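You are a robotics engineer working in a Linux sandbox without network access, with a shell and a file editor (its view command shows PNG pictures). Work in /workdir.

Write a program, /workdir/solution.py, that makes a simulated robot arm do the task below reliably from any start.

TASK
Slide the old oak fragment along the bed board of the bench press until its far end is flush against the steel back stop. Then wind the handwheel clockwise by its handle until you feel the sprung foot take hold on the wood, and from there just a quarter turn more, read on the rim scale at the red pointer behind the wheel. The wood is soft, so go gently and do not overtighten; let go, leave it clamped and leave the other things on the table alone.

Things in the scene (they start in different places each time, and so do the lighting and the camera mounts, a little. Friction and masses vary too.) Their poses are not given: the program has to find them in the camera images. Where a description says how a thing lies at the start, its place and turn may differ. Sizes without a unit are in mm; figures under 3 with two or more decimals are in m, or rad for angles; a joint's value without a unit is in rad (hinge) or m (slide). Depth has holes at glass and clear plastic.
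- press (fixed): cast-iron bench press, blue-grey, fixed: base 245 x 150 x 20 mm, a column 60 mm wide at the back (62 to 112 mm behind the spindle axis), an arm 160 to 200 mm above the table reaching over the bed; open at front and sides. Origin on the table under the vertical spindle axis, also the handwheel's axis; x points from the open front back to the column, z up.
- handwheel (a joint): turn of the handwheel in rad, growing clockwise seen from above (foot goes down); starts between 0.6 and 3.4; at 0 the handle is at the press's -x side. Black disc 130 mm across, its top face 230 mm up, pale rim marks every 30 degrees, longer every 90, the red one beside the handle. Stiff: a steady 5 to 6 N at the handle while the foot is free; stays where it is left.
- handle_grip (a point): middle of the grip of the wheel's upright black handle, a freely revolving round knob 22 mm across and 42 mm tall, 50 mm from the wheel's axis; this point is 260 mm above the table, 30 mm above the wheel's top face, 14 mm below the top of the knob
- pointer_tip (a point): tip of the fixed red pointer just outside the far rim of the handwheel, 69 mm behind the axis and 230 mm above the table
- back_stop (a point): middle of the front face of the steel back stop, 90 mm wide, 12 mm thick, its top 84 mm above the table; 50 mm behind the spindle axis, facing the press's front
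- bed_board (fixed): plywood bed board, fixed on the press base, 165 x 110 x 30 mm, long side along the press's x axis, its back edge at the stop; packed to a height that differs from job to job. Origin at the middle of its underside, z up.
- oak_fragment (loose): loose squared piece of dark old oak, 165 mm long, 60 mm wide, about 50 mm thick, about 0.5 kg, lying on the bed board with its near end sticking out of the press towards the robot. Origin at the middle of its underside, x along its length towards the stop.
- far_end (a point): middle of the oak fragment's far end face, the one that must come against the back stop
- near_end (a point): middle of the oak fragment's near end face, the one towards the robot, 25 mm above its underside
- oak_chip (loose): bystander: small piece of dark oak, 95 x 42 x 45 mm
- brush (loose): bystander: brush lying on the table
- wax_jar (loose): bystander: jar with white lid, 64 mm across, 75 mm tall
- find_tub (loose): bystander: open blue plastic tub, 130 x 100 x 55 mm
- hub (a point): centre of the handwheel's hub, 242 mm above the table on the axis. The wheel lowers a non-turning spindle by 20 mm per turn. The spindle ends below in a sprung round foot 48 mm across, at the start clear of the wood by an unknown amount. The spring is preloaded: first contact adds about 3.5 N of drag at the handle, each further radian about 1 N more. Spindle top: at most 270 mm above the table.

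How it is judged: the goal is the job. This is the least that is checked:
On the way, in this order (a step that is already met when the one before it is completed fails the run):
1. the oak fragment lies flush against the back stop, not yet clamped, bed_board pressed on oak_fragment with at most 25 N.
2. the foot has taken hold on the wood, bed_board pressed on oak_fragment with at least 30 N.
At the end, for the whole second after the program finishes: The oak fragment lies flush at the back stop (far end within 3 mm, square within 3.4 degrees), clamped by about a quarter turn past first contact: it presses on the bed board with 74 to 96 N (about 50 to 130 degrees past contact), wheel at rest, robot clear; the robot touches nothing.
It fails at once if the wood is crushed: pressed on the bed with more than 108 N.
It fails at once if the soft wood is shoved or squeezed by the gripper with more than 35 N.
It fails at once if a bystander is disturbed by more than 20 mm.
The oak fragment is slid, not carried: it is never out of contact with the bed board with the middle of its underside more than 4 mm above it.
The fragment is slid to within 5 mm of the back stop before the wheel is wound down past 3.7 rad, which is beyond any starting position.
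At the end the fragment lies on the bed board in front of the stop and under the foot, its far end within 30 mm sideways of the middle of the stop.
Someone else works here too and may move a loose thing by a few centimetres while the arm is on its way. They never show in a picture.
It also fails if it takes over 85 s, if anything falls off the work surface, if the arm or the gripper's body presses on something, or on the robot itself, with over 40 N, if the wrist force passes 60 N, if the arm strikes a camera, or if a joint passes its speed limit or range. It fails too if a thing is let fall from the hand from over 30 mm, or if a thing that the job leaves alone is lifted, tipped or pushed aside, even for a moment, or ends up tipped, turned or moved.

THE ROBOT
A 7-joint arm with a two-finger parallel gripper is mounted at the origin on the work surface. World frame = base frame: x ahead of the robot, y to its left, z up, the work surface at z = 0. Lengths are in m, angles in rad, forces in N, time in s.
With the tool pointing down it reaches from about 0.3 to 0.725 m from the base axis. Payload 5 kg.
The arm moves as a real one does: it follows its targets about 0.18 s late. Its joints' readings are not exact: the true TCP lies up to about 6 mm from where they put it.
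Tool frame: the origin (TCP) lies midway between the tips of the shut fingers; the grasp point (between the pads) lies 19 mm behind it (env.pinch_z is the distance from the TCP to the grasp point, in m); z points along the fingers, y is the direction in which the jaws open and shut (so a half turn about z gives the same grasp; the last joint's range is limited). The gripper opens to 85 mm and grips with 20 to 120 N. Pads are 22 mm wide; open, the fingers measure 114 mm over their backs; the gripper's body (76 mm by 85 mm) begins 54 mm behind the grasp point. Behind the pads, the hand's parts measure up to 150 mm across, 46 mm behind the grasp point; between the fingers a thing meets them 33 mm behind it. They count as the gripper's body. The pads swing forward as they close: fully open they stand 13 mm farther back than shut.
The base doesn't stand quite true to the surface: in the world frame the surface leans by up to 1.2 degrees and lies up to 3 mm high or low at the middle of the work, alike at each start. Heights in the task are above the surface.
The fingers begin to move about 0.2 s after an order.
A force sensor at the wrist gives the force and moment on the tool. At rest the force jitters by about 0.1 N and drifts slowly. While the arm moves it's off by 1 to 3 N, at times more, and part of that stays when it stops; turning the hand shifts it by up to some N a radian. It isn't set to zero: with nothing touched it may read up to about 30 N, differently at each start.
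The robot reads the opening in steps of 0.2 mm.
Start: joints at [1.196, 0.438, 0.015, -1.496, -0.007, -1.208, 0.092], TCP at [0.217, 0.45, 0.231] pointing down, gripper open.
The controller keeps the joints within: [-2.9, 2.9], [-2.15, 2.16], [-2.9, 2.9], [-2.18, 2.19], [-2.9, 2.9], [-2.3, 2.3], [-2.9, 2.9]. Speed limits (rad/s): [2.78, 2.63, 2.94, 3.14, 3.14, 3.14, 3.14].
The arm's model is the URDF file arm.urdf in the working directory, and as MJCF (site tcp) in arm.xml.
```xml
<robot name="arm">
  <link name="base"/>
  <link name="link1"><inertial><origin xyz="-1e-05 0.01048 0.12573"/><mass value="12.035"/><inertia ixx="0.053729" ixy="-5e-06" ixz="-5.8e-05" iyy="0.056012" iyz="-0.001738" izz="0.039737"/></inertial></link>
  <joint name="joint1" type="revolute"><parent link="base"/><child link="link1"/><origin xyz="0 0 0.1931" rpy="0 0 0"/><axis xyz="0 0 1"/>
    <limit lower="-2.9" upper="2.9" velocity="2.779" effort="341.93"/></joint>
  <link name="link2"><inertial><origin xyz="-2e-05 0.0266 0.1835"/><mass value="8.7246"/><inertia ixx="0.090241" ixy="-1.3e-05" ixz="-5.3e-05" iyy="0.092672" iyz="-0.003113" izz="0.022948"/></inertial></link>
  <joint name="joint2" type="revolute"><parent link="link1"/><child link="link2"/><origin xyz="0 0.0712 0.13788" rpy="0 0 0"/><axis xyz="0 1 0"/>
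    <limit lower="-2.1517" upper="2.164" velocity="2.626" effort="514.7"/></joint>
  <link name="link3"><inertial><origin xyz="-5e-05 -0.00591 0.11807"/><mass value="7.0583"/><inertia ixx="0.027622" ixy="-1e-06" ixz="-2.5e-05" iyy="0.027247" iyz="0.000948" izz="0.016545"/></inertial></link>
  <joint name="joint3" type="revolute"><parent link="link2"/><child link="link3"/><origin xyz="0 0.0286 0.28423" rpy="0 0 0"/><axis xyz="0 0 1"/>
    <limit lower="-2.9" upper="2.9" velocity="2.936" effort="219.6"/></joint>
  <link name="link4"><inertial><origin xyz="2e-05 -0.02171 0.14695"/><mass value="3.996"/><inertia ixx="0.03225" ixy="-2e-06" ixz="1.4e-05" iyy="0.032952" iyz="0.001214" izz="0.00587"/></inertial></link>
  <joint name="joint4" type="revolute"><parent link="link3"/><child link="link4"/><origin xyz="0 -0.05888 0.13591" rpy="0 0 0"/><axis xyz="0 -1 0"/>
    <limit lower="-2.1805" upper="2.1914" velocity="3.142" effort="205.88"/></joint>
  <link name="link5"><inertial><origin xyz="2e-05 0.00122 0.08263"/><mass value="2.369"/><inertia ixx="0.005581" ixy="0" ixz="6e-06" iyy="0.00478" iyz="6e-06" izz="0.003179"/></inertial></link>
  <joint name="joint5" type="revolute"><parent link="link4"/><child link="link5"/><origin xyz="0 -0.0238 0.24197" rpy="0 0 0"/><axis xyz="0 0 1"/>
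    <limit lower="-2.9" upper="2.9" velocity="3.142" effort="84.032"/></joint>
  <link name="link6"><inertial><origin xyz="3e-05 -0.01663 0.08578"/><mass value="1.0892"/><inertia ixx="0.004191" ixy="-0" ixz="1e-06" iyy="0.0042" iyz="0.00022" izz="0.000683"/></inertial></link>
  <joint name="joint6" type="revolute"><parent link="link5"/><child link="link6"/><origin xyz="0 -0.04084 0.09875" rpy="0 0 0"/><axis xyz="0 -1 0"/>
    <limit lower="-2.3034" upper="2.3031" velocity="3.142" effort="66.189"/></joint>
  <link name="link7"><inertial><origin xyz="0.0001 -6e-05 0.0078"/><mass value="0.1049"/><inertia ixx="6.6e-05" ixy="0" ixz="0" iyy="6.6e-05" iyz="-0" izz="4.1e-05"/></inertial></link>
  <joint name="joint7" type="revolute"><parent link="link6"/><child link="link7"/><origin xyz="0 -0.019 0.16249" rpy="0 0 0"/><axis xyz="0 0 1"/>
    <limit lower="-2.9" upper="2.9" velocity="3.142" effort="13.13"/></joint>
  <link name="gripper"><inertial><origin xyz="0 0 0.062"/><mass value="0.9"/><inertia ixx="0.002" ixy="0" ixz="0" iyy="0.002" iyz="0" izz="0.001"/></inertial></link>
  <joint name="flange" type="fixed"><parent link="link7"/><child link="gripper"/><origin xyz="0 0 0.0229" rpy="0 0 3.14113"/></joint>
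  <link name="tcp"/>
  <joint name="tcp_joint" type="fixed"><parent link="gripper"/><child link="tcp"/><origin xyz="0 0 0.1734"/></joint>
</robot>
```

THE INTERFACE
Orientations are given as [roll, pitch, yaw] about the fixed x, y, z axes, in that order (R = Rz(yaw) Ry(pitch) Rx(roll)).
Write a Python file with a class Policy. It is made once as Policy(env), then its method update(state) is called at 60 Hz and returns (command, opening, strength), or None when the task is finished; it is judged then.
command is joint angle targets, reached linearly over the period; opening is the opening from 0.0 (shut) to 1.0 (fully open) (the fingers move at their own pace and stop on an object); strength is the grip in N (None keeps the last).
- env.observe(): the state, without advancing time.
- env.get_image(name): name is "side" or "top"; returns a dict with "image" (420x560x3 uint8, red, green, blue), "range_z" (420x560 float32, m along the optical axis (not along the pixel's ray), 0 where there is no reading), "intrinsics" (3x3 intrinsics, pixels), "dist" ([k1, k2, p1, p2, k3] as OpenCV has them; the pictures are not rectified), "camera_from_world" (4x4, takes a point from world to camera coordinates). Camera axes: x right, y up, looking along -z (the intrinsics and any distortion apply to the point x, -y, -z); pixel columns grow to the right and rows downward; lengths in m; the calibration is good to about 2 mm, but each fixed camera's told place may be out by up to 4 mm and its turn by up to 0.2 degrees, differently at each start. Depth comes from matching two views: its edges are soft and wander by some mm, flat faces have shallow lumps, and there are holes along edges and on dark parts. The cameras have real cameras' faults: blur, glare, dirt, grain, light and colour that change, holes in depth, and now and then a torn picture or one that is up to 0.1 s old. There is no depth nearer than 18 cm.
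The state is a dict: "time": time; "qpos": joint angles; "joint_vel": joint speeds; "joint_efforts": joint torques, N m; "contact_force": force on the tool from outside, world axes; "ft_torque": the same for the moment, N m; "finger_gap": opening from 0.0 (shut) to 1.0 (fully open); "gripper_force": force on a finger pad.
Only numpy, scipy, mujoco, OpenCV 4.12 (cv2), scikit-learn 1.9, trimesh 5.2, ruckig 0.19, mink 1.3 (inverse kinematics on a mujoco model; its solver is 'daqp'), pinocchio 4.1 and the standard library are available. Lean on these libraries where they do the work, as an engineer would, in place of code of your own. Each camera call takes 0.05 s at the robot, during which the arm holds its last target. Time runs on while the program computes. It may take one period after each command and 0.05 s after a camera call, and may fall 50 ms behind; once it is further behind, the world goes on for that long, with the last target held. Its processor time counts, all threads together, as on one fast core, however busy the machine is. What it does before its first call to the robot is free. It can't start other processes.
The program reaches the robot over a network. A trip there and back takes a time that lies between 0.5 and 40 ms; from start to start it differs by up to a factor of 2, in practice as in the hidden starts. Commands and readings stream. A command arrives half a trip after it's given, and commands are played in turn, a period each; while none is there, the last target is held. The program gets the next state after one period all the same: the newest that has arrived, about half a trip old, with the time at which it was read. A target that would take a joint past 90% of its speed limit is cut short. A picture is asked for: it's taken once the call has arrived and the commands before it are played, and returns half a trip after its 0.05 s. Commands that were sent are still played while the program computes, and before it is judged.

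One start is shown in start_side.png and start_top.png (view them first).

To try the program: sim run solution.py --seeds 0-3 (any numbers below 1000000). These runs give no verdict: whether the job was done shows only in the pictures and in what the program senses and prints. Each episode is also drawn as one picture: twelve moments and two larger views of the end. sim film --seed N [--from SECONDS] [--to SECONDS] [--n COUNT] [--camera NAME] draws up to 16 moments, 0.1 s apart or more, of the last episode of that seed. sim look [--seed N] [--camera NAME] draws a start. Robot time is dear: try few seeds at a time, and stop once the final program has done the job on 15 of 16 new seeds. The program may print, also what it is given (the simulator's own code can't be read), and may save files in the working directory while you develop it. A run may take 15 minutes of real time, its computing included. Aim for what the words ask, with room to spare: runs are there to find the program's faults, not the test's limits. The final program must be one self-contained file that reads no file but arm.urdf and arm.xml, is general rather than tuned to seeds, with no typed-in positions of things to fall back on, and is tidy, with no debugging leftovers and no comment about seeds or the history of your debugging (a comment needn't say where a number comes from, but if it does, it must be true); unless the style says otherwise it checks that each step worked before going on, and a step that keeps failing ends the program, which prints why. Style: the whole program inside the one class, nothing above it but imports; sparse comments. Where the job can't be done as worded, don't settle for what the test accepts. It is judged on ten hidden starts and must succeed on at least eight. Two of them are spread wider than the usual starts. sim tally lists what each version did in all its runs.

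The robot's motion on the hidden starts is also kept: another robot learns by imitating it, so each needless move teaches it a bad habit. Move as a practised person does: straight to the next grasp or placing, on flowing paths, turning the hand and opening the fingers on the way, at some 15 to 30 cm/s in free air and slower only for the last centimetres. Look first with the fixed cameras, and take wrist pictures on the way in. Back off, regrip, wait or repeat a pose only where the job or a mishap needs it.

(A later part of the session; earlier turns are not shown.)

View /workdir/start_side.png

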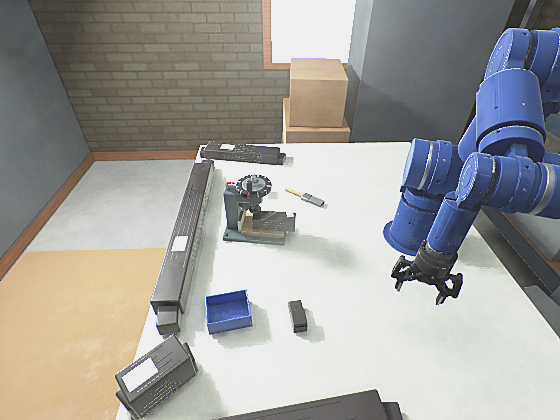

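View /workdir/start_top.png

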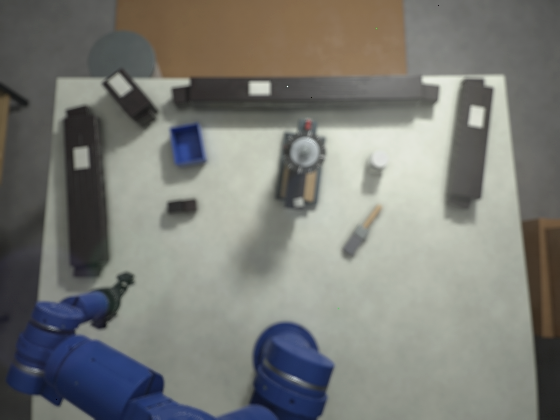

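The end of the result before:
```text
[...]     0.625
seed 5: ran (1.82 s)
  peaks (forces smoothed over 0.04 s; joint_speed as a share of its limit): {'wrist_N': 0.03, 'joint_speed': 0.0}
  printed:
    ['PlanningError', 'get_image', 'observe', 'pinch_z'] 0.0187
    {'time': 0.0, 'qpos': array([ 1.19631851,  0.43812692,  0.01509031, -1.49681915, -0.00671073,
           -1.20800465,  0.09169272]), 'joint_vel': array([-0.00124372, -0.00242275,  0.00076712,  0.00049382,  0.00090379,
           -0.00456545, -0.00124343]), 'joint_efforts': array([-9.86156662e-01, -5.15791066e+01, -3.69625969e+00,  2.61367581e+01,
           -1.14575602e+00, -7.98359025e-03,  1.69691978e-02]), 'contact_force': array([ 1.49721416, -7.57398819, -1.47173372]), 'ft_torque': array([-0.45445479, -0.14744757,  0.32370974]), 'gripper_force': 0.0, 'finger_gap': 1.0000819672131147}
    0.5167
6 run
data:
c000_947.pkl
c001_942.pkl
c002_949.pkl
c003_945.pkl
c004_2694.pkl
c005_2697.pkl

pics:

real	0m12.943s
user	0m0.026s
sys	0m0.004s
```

```bash
cd /workdir; cat > dev/common.py <<'E'
import numpy as np, cv2, pickle, glob
def load(): return [pickle.load(open(f,'rb')) for f in sorted(glob.glob('/workdir/data/c*.pkl'))]
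def cloud(im):
    K=np.array(im['intrinsics']);D=np.array(im['dist']);z=im['range_z']
    v,u=np.mgrid[:z.shape[0],:z.shape[1]]
    n=cv2.undistortPoints(np.stack([u,v],-1).reshape(-1,1,2).astype(np.float64),K,D).reshape(*z.shape,2)
    pc=np.stack([n[...,0]*z,-n[...,1]*z,-z],-1)
    T=np.linalg.inv(im['camera_from_world'])
    return pc@T[:3,:3].T+T[:3,3], z>0
def proj(im,P):
    T=np.array(im['camera_from_world']);p=(np.atleast_2d(P)@T[:3,:3].T+T[:3,3])*[1,-1,-1]
    return cv2.projectPoints(p,np.zeros(3),np.zeros(3),np.array(im['intrinsics']),np.array(im['dist']))[0].reshape(-1,2)
E
cat > dev/v1.py <<'E'
from common import *
D=load()
np.set_printoptions(precision=3,suppress=True)
rows=[]
for i,d in enumerate(D):
    P,ok=cloud(d['top'][0])
    m=ok&(P[...,2]>.21)&(P[...,2]<.25)&(P[...,0]>.35)&(abs(P[...,1])<.3)
    c=np.median(P[m],0);print(i,c)
    row=[]
    for n in('top','side'):
        im=d[n][0]
        if i<2:print(im['intrinsics'],im['dist'],np.linalg.inv(im['camera_from_world']))
        u,v=proj(im,[c[0]-.03,c[1],.14])[0].astype(int)
        r=60
        row.append(cv2.resize(im['image'][v-r:v+r,u-r:u+r,::-1],None,fx=4,fy=4,interpolation=cv2.INTER_CUBIC))
        P,ok=cloud(im)
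        h=cv2.applyColorMap(np.clip(P[...,2]/.29*255,0,255).astype(np.uint8),cv2.COLORMAP_TURBO);h[~ok]=0
        row.append(cv2.resize(h[v-r:v+r,u-r:u+r],None,fx=4,fy=4,interpolation=cv2.INTER_NEAREST))
    rows.append(np.hstack(row))
cv2.imwrite('/tmp/a.png',np.vstack(rows[:3]));cv2.imwrite('/tmp/b.png',np.vstack(rows[3:]))
E
python dev/v1.py
```

View /tmp/a.png

View /tmp/b.png

```text
0 [ 0.586 -0.052  0.226]
[[419.3     0.    281.162]
 [  0.    419.3   184.3  ]
 [  0.      0.      1.   ]] [ 0.16 -0.22  0.    0.    0.  ] [[ 0.015  0.99  -0.138  0.335]
 [-1.     0.015 -0.     0.012]
 [ 0.002  0.138  0.99   1.46 ]
 [ 0.     0.     0.     1.   ]]
[[320.408   0.    281.241]
 [  0.    320.451 205.668]
 [  0.      0.      1.   ]] [-0.033  0.037  0.    -0.    -0.013] [[-0.997 -0.025  0.07   0.609]
 [ 0.07  -0.648  0.758  0.912]
 [ 0.027  0.761  0.648  0.898]
 [ 0.     0.     0.     1.   ]]
1 [ 0.642 -0.085  0.227]
[[419.3     0.    281.162]
 [  0.    419.3   184.3  ]
 [  0.      0.      1.   ]] [ 0.16 -0.22  0.    0.    0.  ] [[ 0.012  0.985 -0.174  0.308]
 [-1.     0.013  0.005  0.024]
 [ 0.007  0.174  0.985  1.445]
 [ 0.     0.     0.     1.   ]]
[[320.408   0.    281.241]
 [  0.    320.451 205.668]
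 [  0.      0.      1.   ]] [-0.033  0.037  0.    -0.    -0.013] [[-0.999 -0.019  0.045  0.592]
 [ 0.047 -0.641  0.766  0.903]
 [ 0.014  0.767  0.642  0.906]
 [ 0.     0.     0.     1.   ]]
2 [ 0.625 -0.016  0.226]
3 [0.648 0.03  0.221]
4 [ 0.64  -0.065  0.222]
5 [ 0.598 -0.033  0.226]
```

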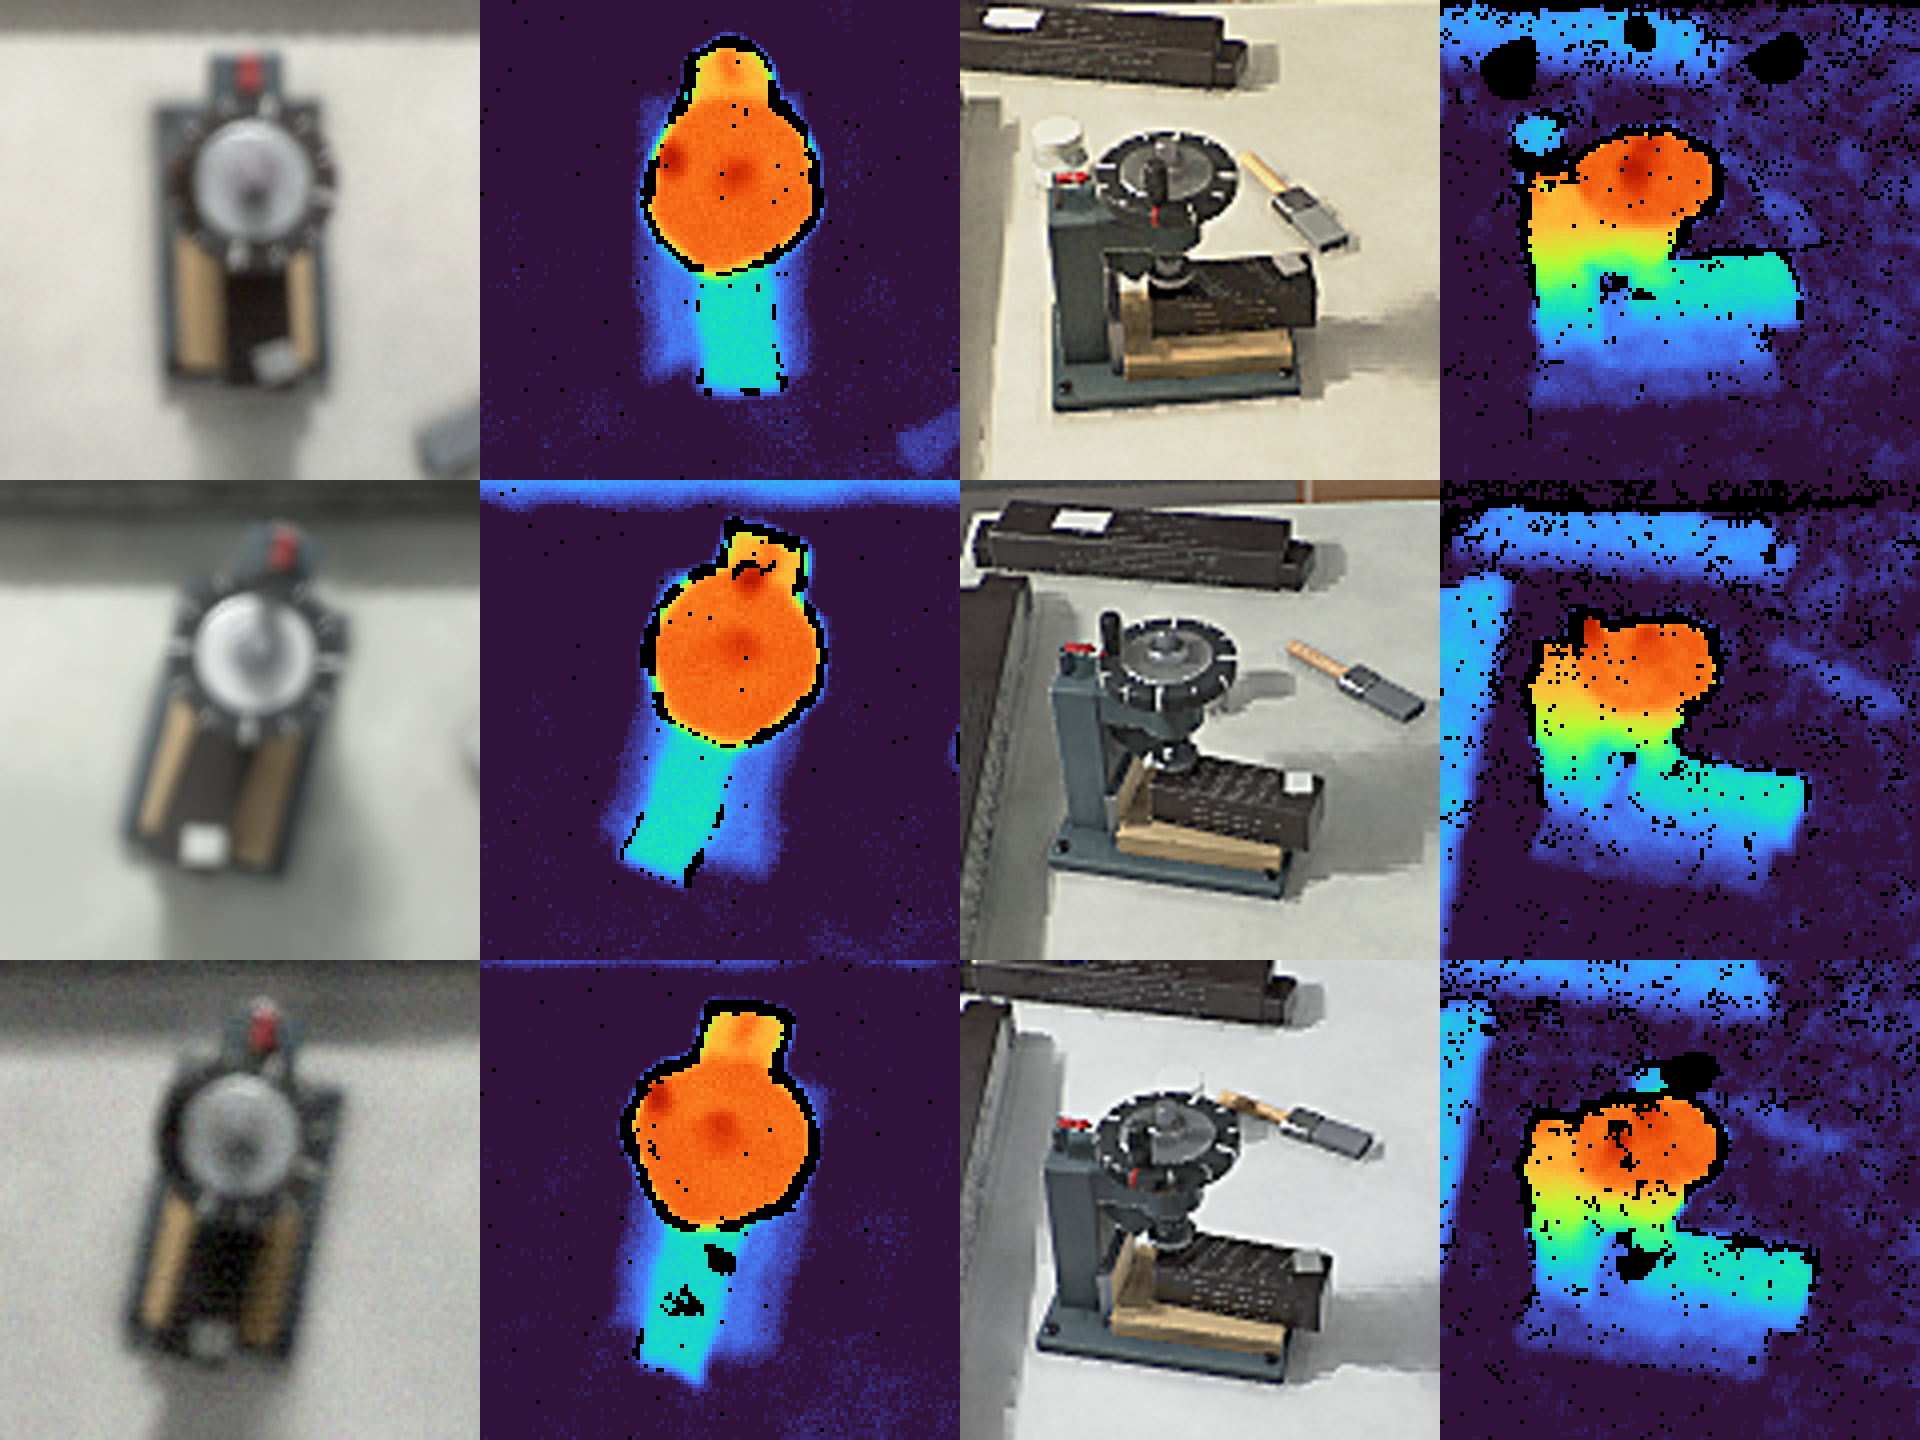

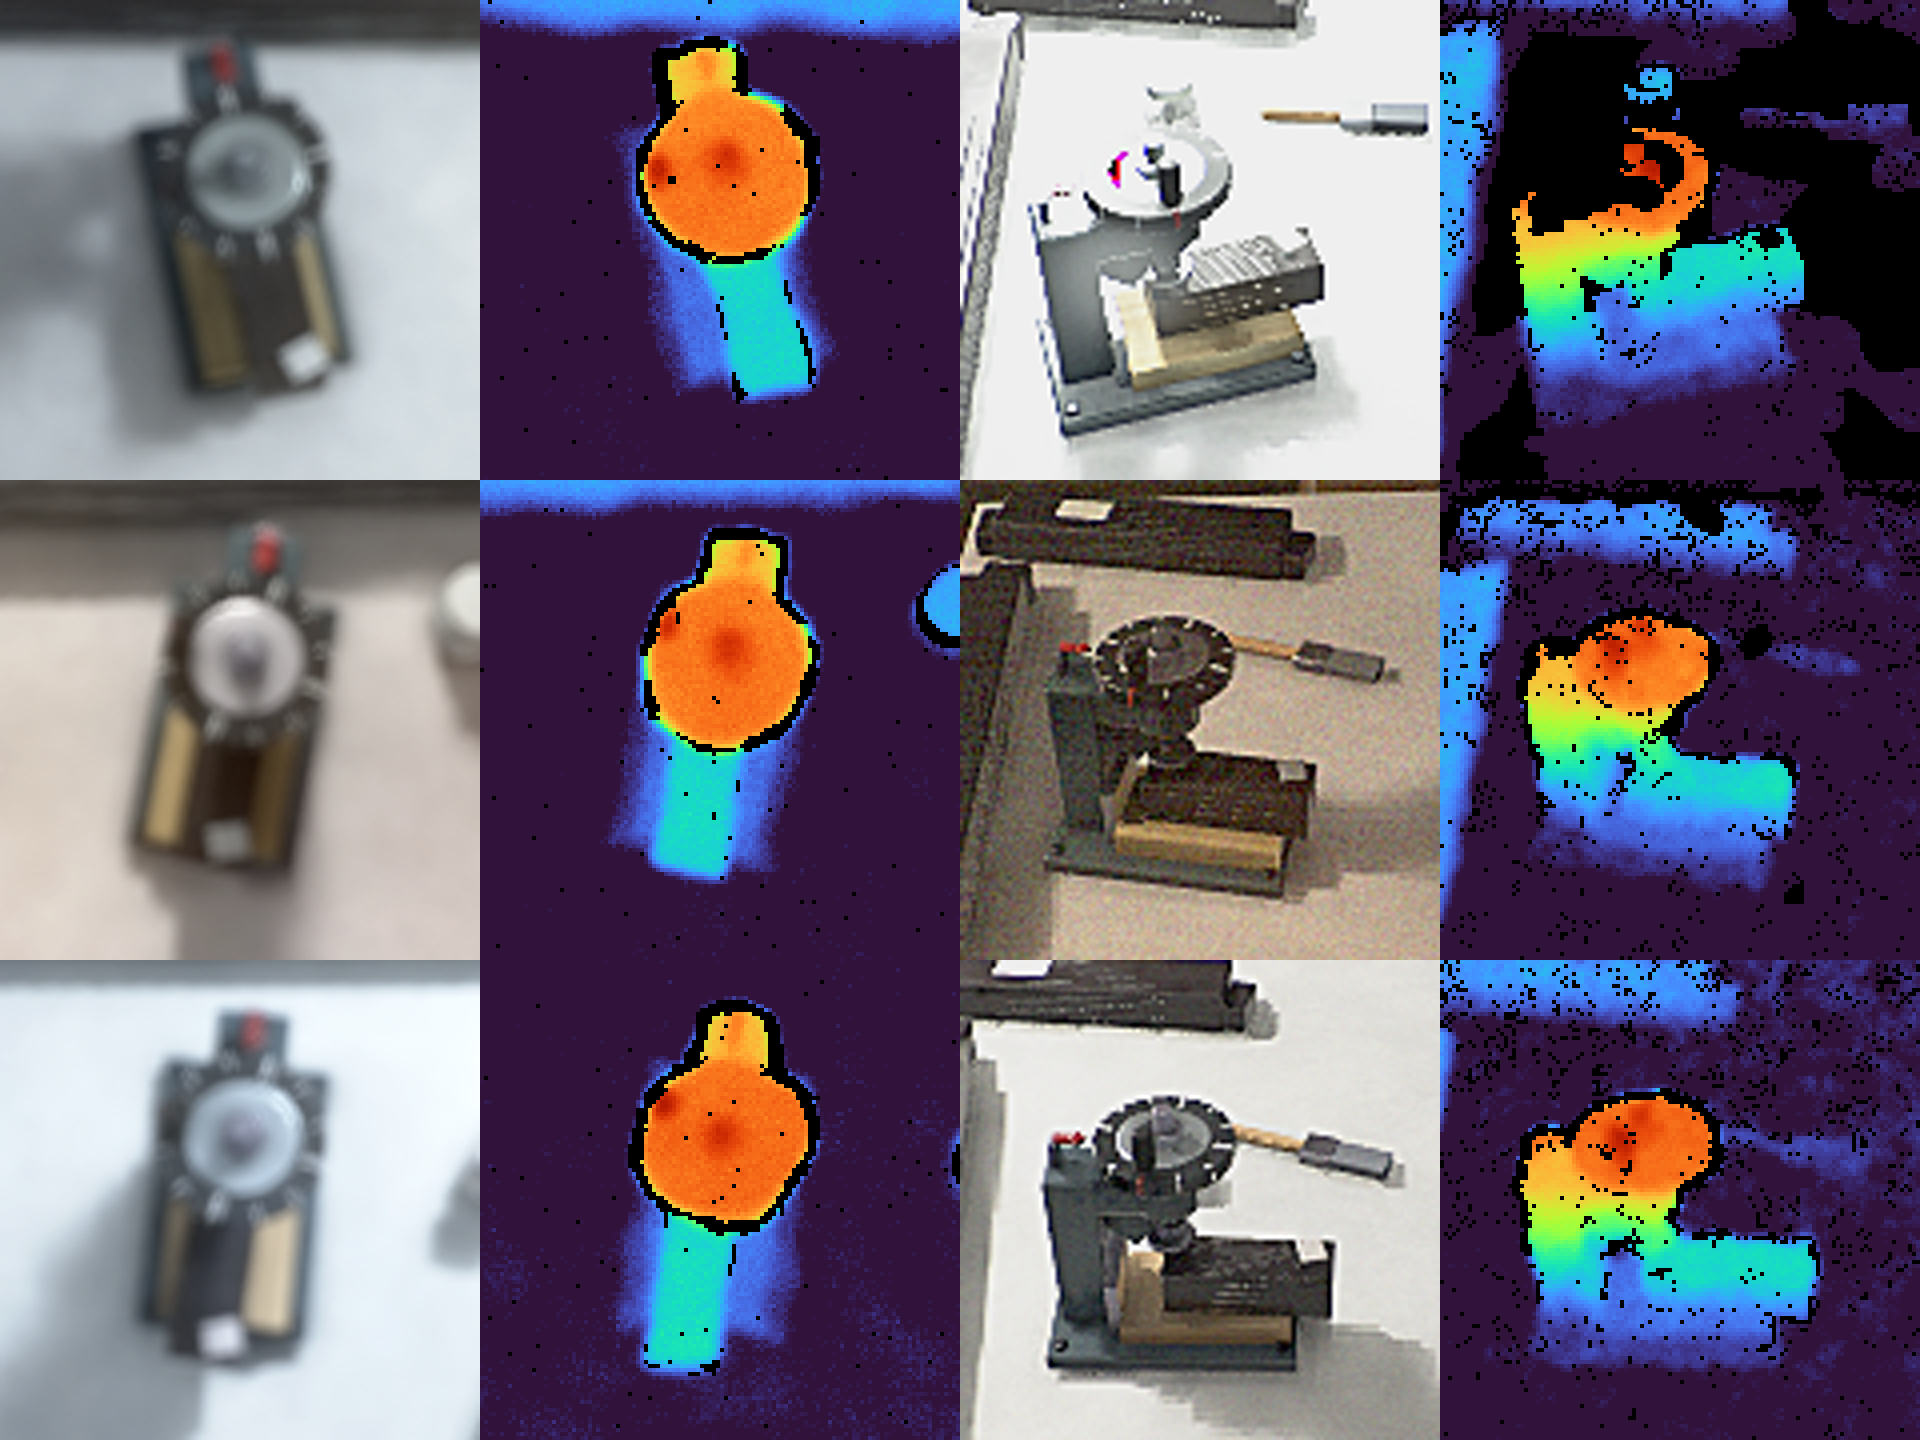

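```bash
cd /workdir; cat > dev/v2.py <<'E'
from common import *
import matplotlib; matplotlib.use('Agg'); import matplotlib.pyplot as plt
D=load()
np.set_printoptions(precision=4,suppress=True)
fig,ax=plt.subplots(3,6,figsize=(24,14))
for i,d in enumerate(D):
    for n in('top','side'):
        P,ok=cloud(d[n][0])
        m=ok&(abs(P[...,2])<.025)&(P[...,0]>.25)&(P[...,0]<.8)&(abs(P[...,1])<.4)
        Q=P[m]
        for t in(.02,.008,.005,.004):
            A=np.c_[Q[:,0]-.55,Q[:,1],np.ones(len(Q))];w=np.linalg.lstsq(A,Q[:,2],rcond=None)[0];r=Q[:,2]-A@w;Q=Q[abs(r)<t]
        Z=np.array([x['range_z'] for x in d[n]]);g=(Z>0).all(0)&m
        print(i,n,w,r.std(),Z[:,g].std(0).mean())
    P,ok=cloud(d['top'][0])
    m=ok&(P[...,2]>.21)&(P[...,2]<.25)&(P[...,0]>.35)&(abs(P[...,1])<.3)
    c=np.median(P[m],0)
    for j,(n,k) in enumerate([('top',0),('top',3),('side',0)]):
        P,ok=cloud(d[n][k]);m=ok&(np.hypot(P[...,0]-c[0]+.02,P[...,1]-c[1])<.18)&(P[...,2]>.01)
        Q=P[m];Q=Q[np.argsort(Q[:,2])]
        ax[j,i].scatter(-Q[:,1],Q[:,0],c=Q[:,2],s=9,cmap='nipy_spectral',vmin=0,vmax=.28);ax[j,i].set_aspect(1)
plt.tight_layout();plt.savefig('/tmp/a.png',dpi=80)
import mujoco
m=mujoco.MjModel.from_xml_path('arm.xml');dd=mujoco.MjData(m);dd.qpos[:]=D[0]['state']['qpos'];mujoco.mj_forward(m,dd);print(dd.site_xpos,dd.site_xmat.reshape(3,3))
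E
python dev/v2.py
```

View /tmp/a.png

```text
Traceback (most recent call last):
  File "/workdir/dev/v2.py", line 2, in <module>
    import matplotlib; matplotlib.use('Agg'); import matplotlib.pyplot as plt
    ^^^^^^^^^^^^^^^^^
ModuleNotFoundError: No module named 'matplotlib'
```

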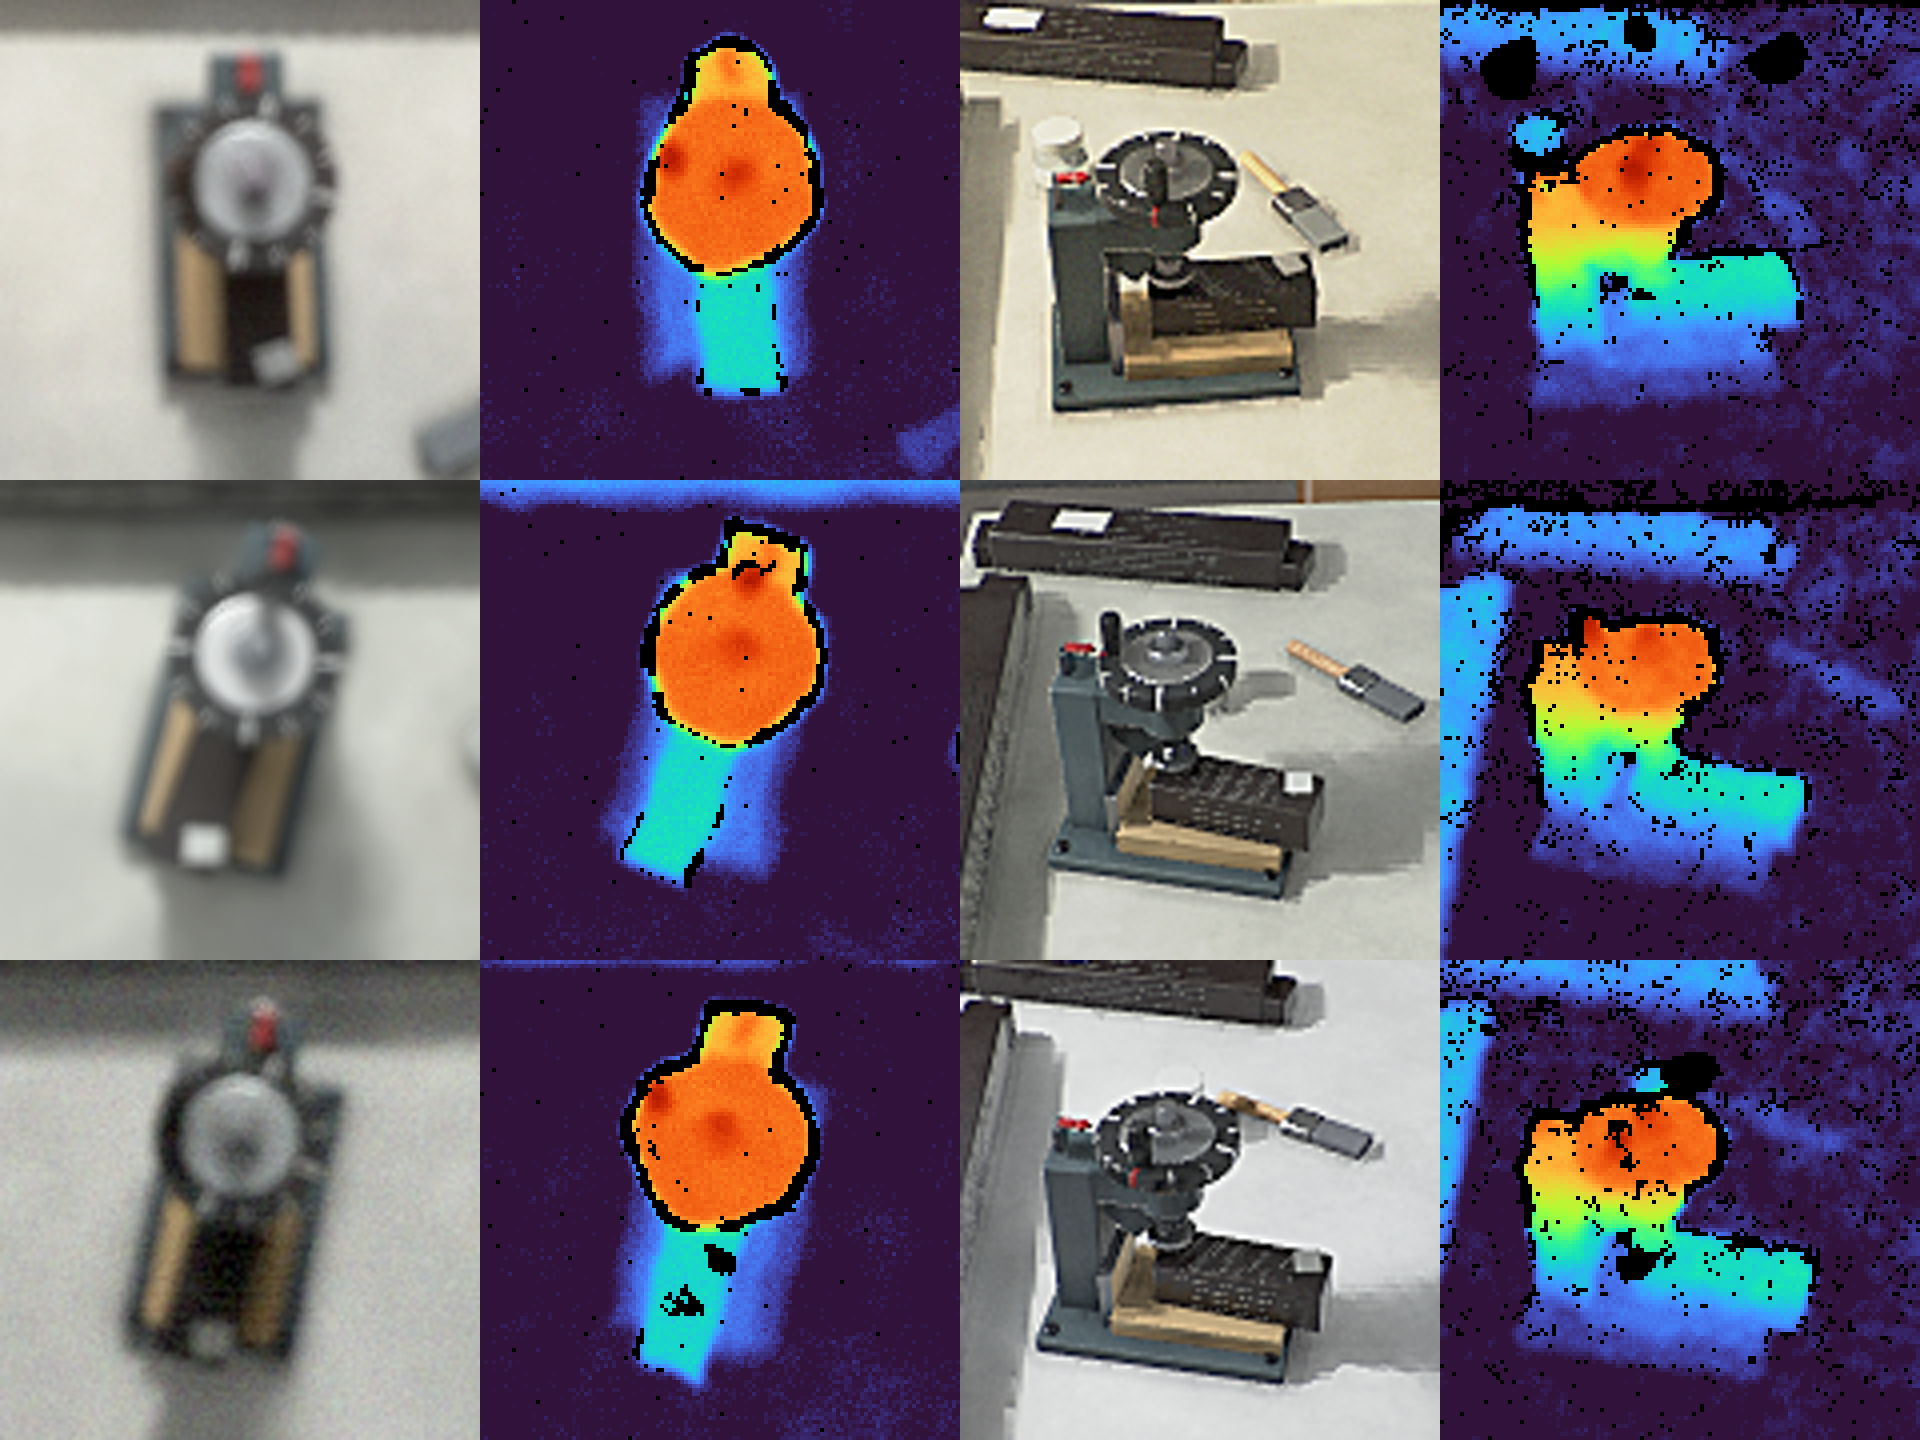

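```bash
cd /workdir; cat > dev/v2.py <<'E'
from common import *
D=load()
np.set_printoptions(precision=4,suppress=True)
cols=[]
for i,d in enumerate(D):
    for n in('top','side'):
        P,ok=cloud(d[n][0])
        m=ok&(abs(P[...,2])<.025)&(P[...,0]>.25)&(P[...,0]<.8)&(abs(P[...,1])<.4)
        Q=P[m]
        for t in(.02,.008,.005,.004):
            A=np.c_[Q[:,0]-.55,Q[:,1],np.ones(len(Q))];w=np.linalg.lstsq(A,Q[:,2],rcond=None)[0];r=Q[:,2]-A@w;Q=Q[abs(r)<t]
        Z=np.array([x['range_z'] for x in d[n]]);g=(Z>0).all(0)&m
        print(i,n,w,r.std(),Z[:,g].std(0).mean())
    P,ok=cloud(d['top'][0])
    m=ok&(P[...,2]>.21)&(P[...,2]<.25)&(P[...,0]>.35)&(abs(P[...,1])<.3)
    c=np.median(P[m],0)
    col=[]
    for j,(n,k) in enumerate([('top',0),('top',3),('side',0)]):
        P,ok=cloud(d[n][k]);m=ok&(np.hypot(P[...,0]-c[0]+.02,P[...,1]-c[1])<.18)&(P[...,2]>.01)
        Q=P[m];Q=Q[np.argsort(Q[:,2])]
        I=np.zeros((480,320,3),np.uint8)
        C=cv2.applyColorMap(np.clip(Q[:,2]/.28*255,0,255).astype(np.uint8)[:,None],cv2.COLORMAP_TURBO)[:,0]
        for q,cc in zip(Q,C): cv2.circle(I,(int(160-(q[1]-c[1])*1400),int(200-(q[0]-c[0])*1400)),2,cc.tolist(),-1)
        col.append(I)
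    cols.append(np.vstack(col))
cv2.imwrite('/tmp/a.png',np.hstack(cols))
import mujoco
m=mujoco.MjModel.from_xml_path('arm.xml');dd=mujoco.MjData(m);dd.qpos[:]=D[0]['state']['qpos'];mujoco.mj_forward(m,dd);print(dd.site_xpos,dd.site_xmat.reshape(3,3))
rows=[]
for d in D:
    P,ok=cloud(d['top'][0])
    m=ok&(P[...,2]>.21)&(P[...,2]<.25)&(P[...,0]>.35)&(abs(P[...,1])<.3)
    c=np.median(P[m],0);im=d['side'][0]
    u,v=proj(im,[c[0]-.03,c[1],.13])[0].astype(int);r=45
    rows.append(cv2.resize(np.mean([x['image'] for x in d['side']],0).astype(np.uint8)[v-r:v+r,u-r:u+r,::-1],None,fx=7,fy=7,interpolation=cv2.INTER_CUBIC))
cv2.imwrite('/tmp/b.png',np.vstack([np.hstack(rows[:3]),np.hstack(rows[3:])]))
E
python dev/v2.py
```

View /tmp/a.png

View /tmp/b.png

```text
0 top [-0.0181 -0.0079 -0.0043] 0.0025751873329946332 0.0028676128
0 side [-0.0173 -0.0097  0.0004] 0.0025606032093378724 0.0033135044
1 top [-0.0203 -0.0067 -0.0037] 0.0025970574490947447 0.002805649
1 side [-0.0205 -0.0031 -0.0014] 0.002506205183116538 0.003315034
2 top [-0.0174 -0.0052 -0.0016] 0.002578975281011679 0.002740909
2 side [-0.0131 -0.0054  0.0007] 0.0025716943002681513 0.003388081
3 top [-0.0173 -0.0025 -0.0077] 0.002586806536673618 0.0027939861
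3 side [-0.0141 -0.0076 -0.0042] 0.002543914183595226 0.0029528746
4 top [-0.0165 -0.0055 -0.0081] 0.0026015384015107266 0.002854229
4 side [-0.0168 -0.0044 -0.0082] 0.0025187056207820017 0.003355068
5 top [-0.0191 -0.0049 -0.0029] 0.0026040391521568985 0.0028917734
5 side [-0.0143 -0.0049 -0.0019] 0.0025371040243461315 0.0031576573
[[0.2172 0.45   0.2308]] [[ 0.4347  0.9006 -0.0006]
 [ 0.9006 -0.4347 -0.0012]
 [-0.0013 -0.     -1.    ]]
```

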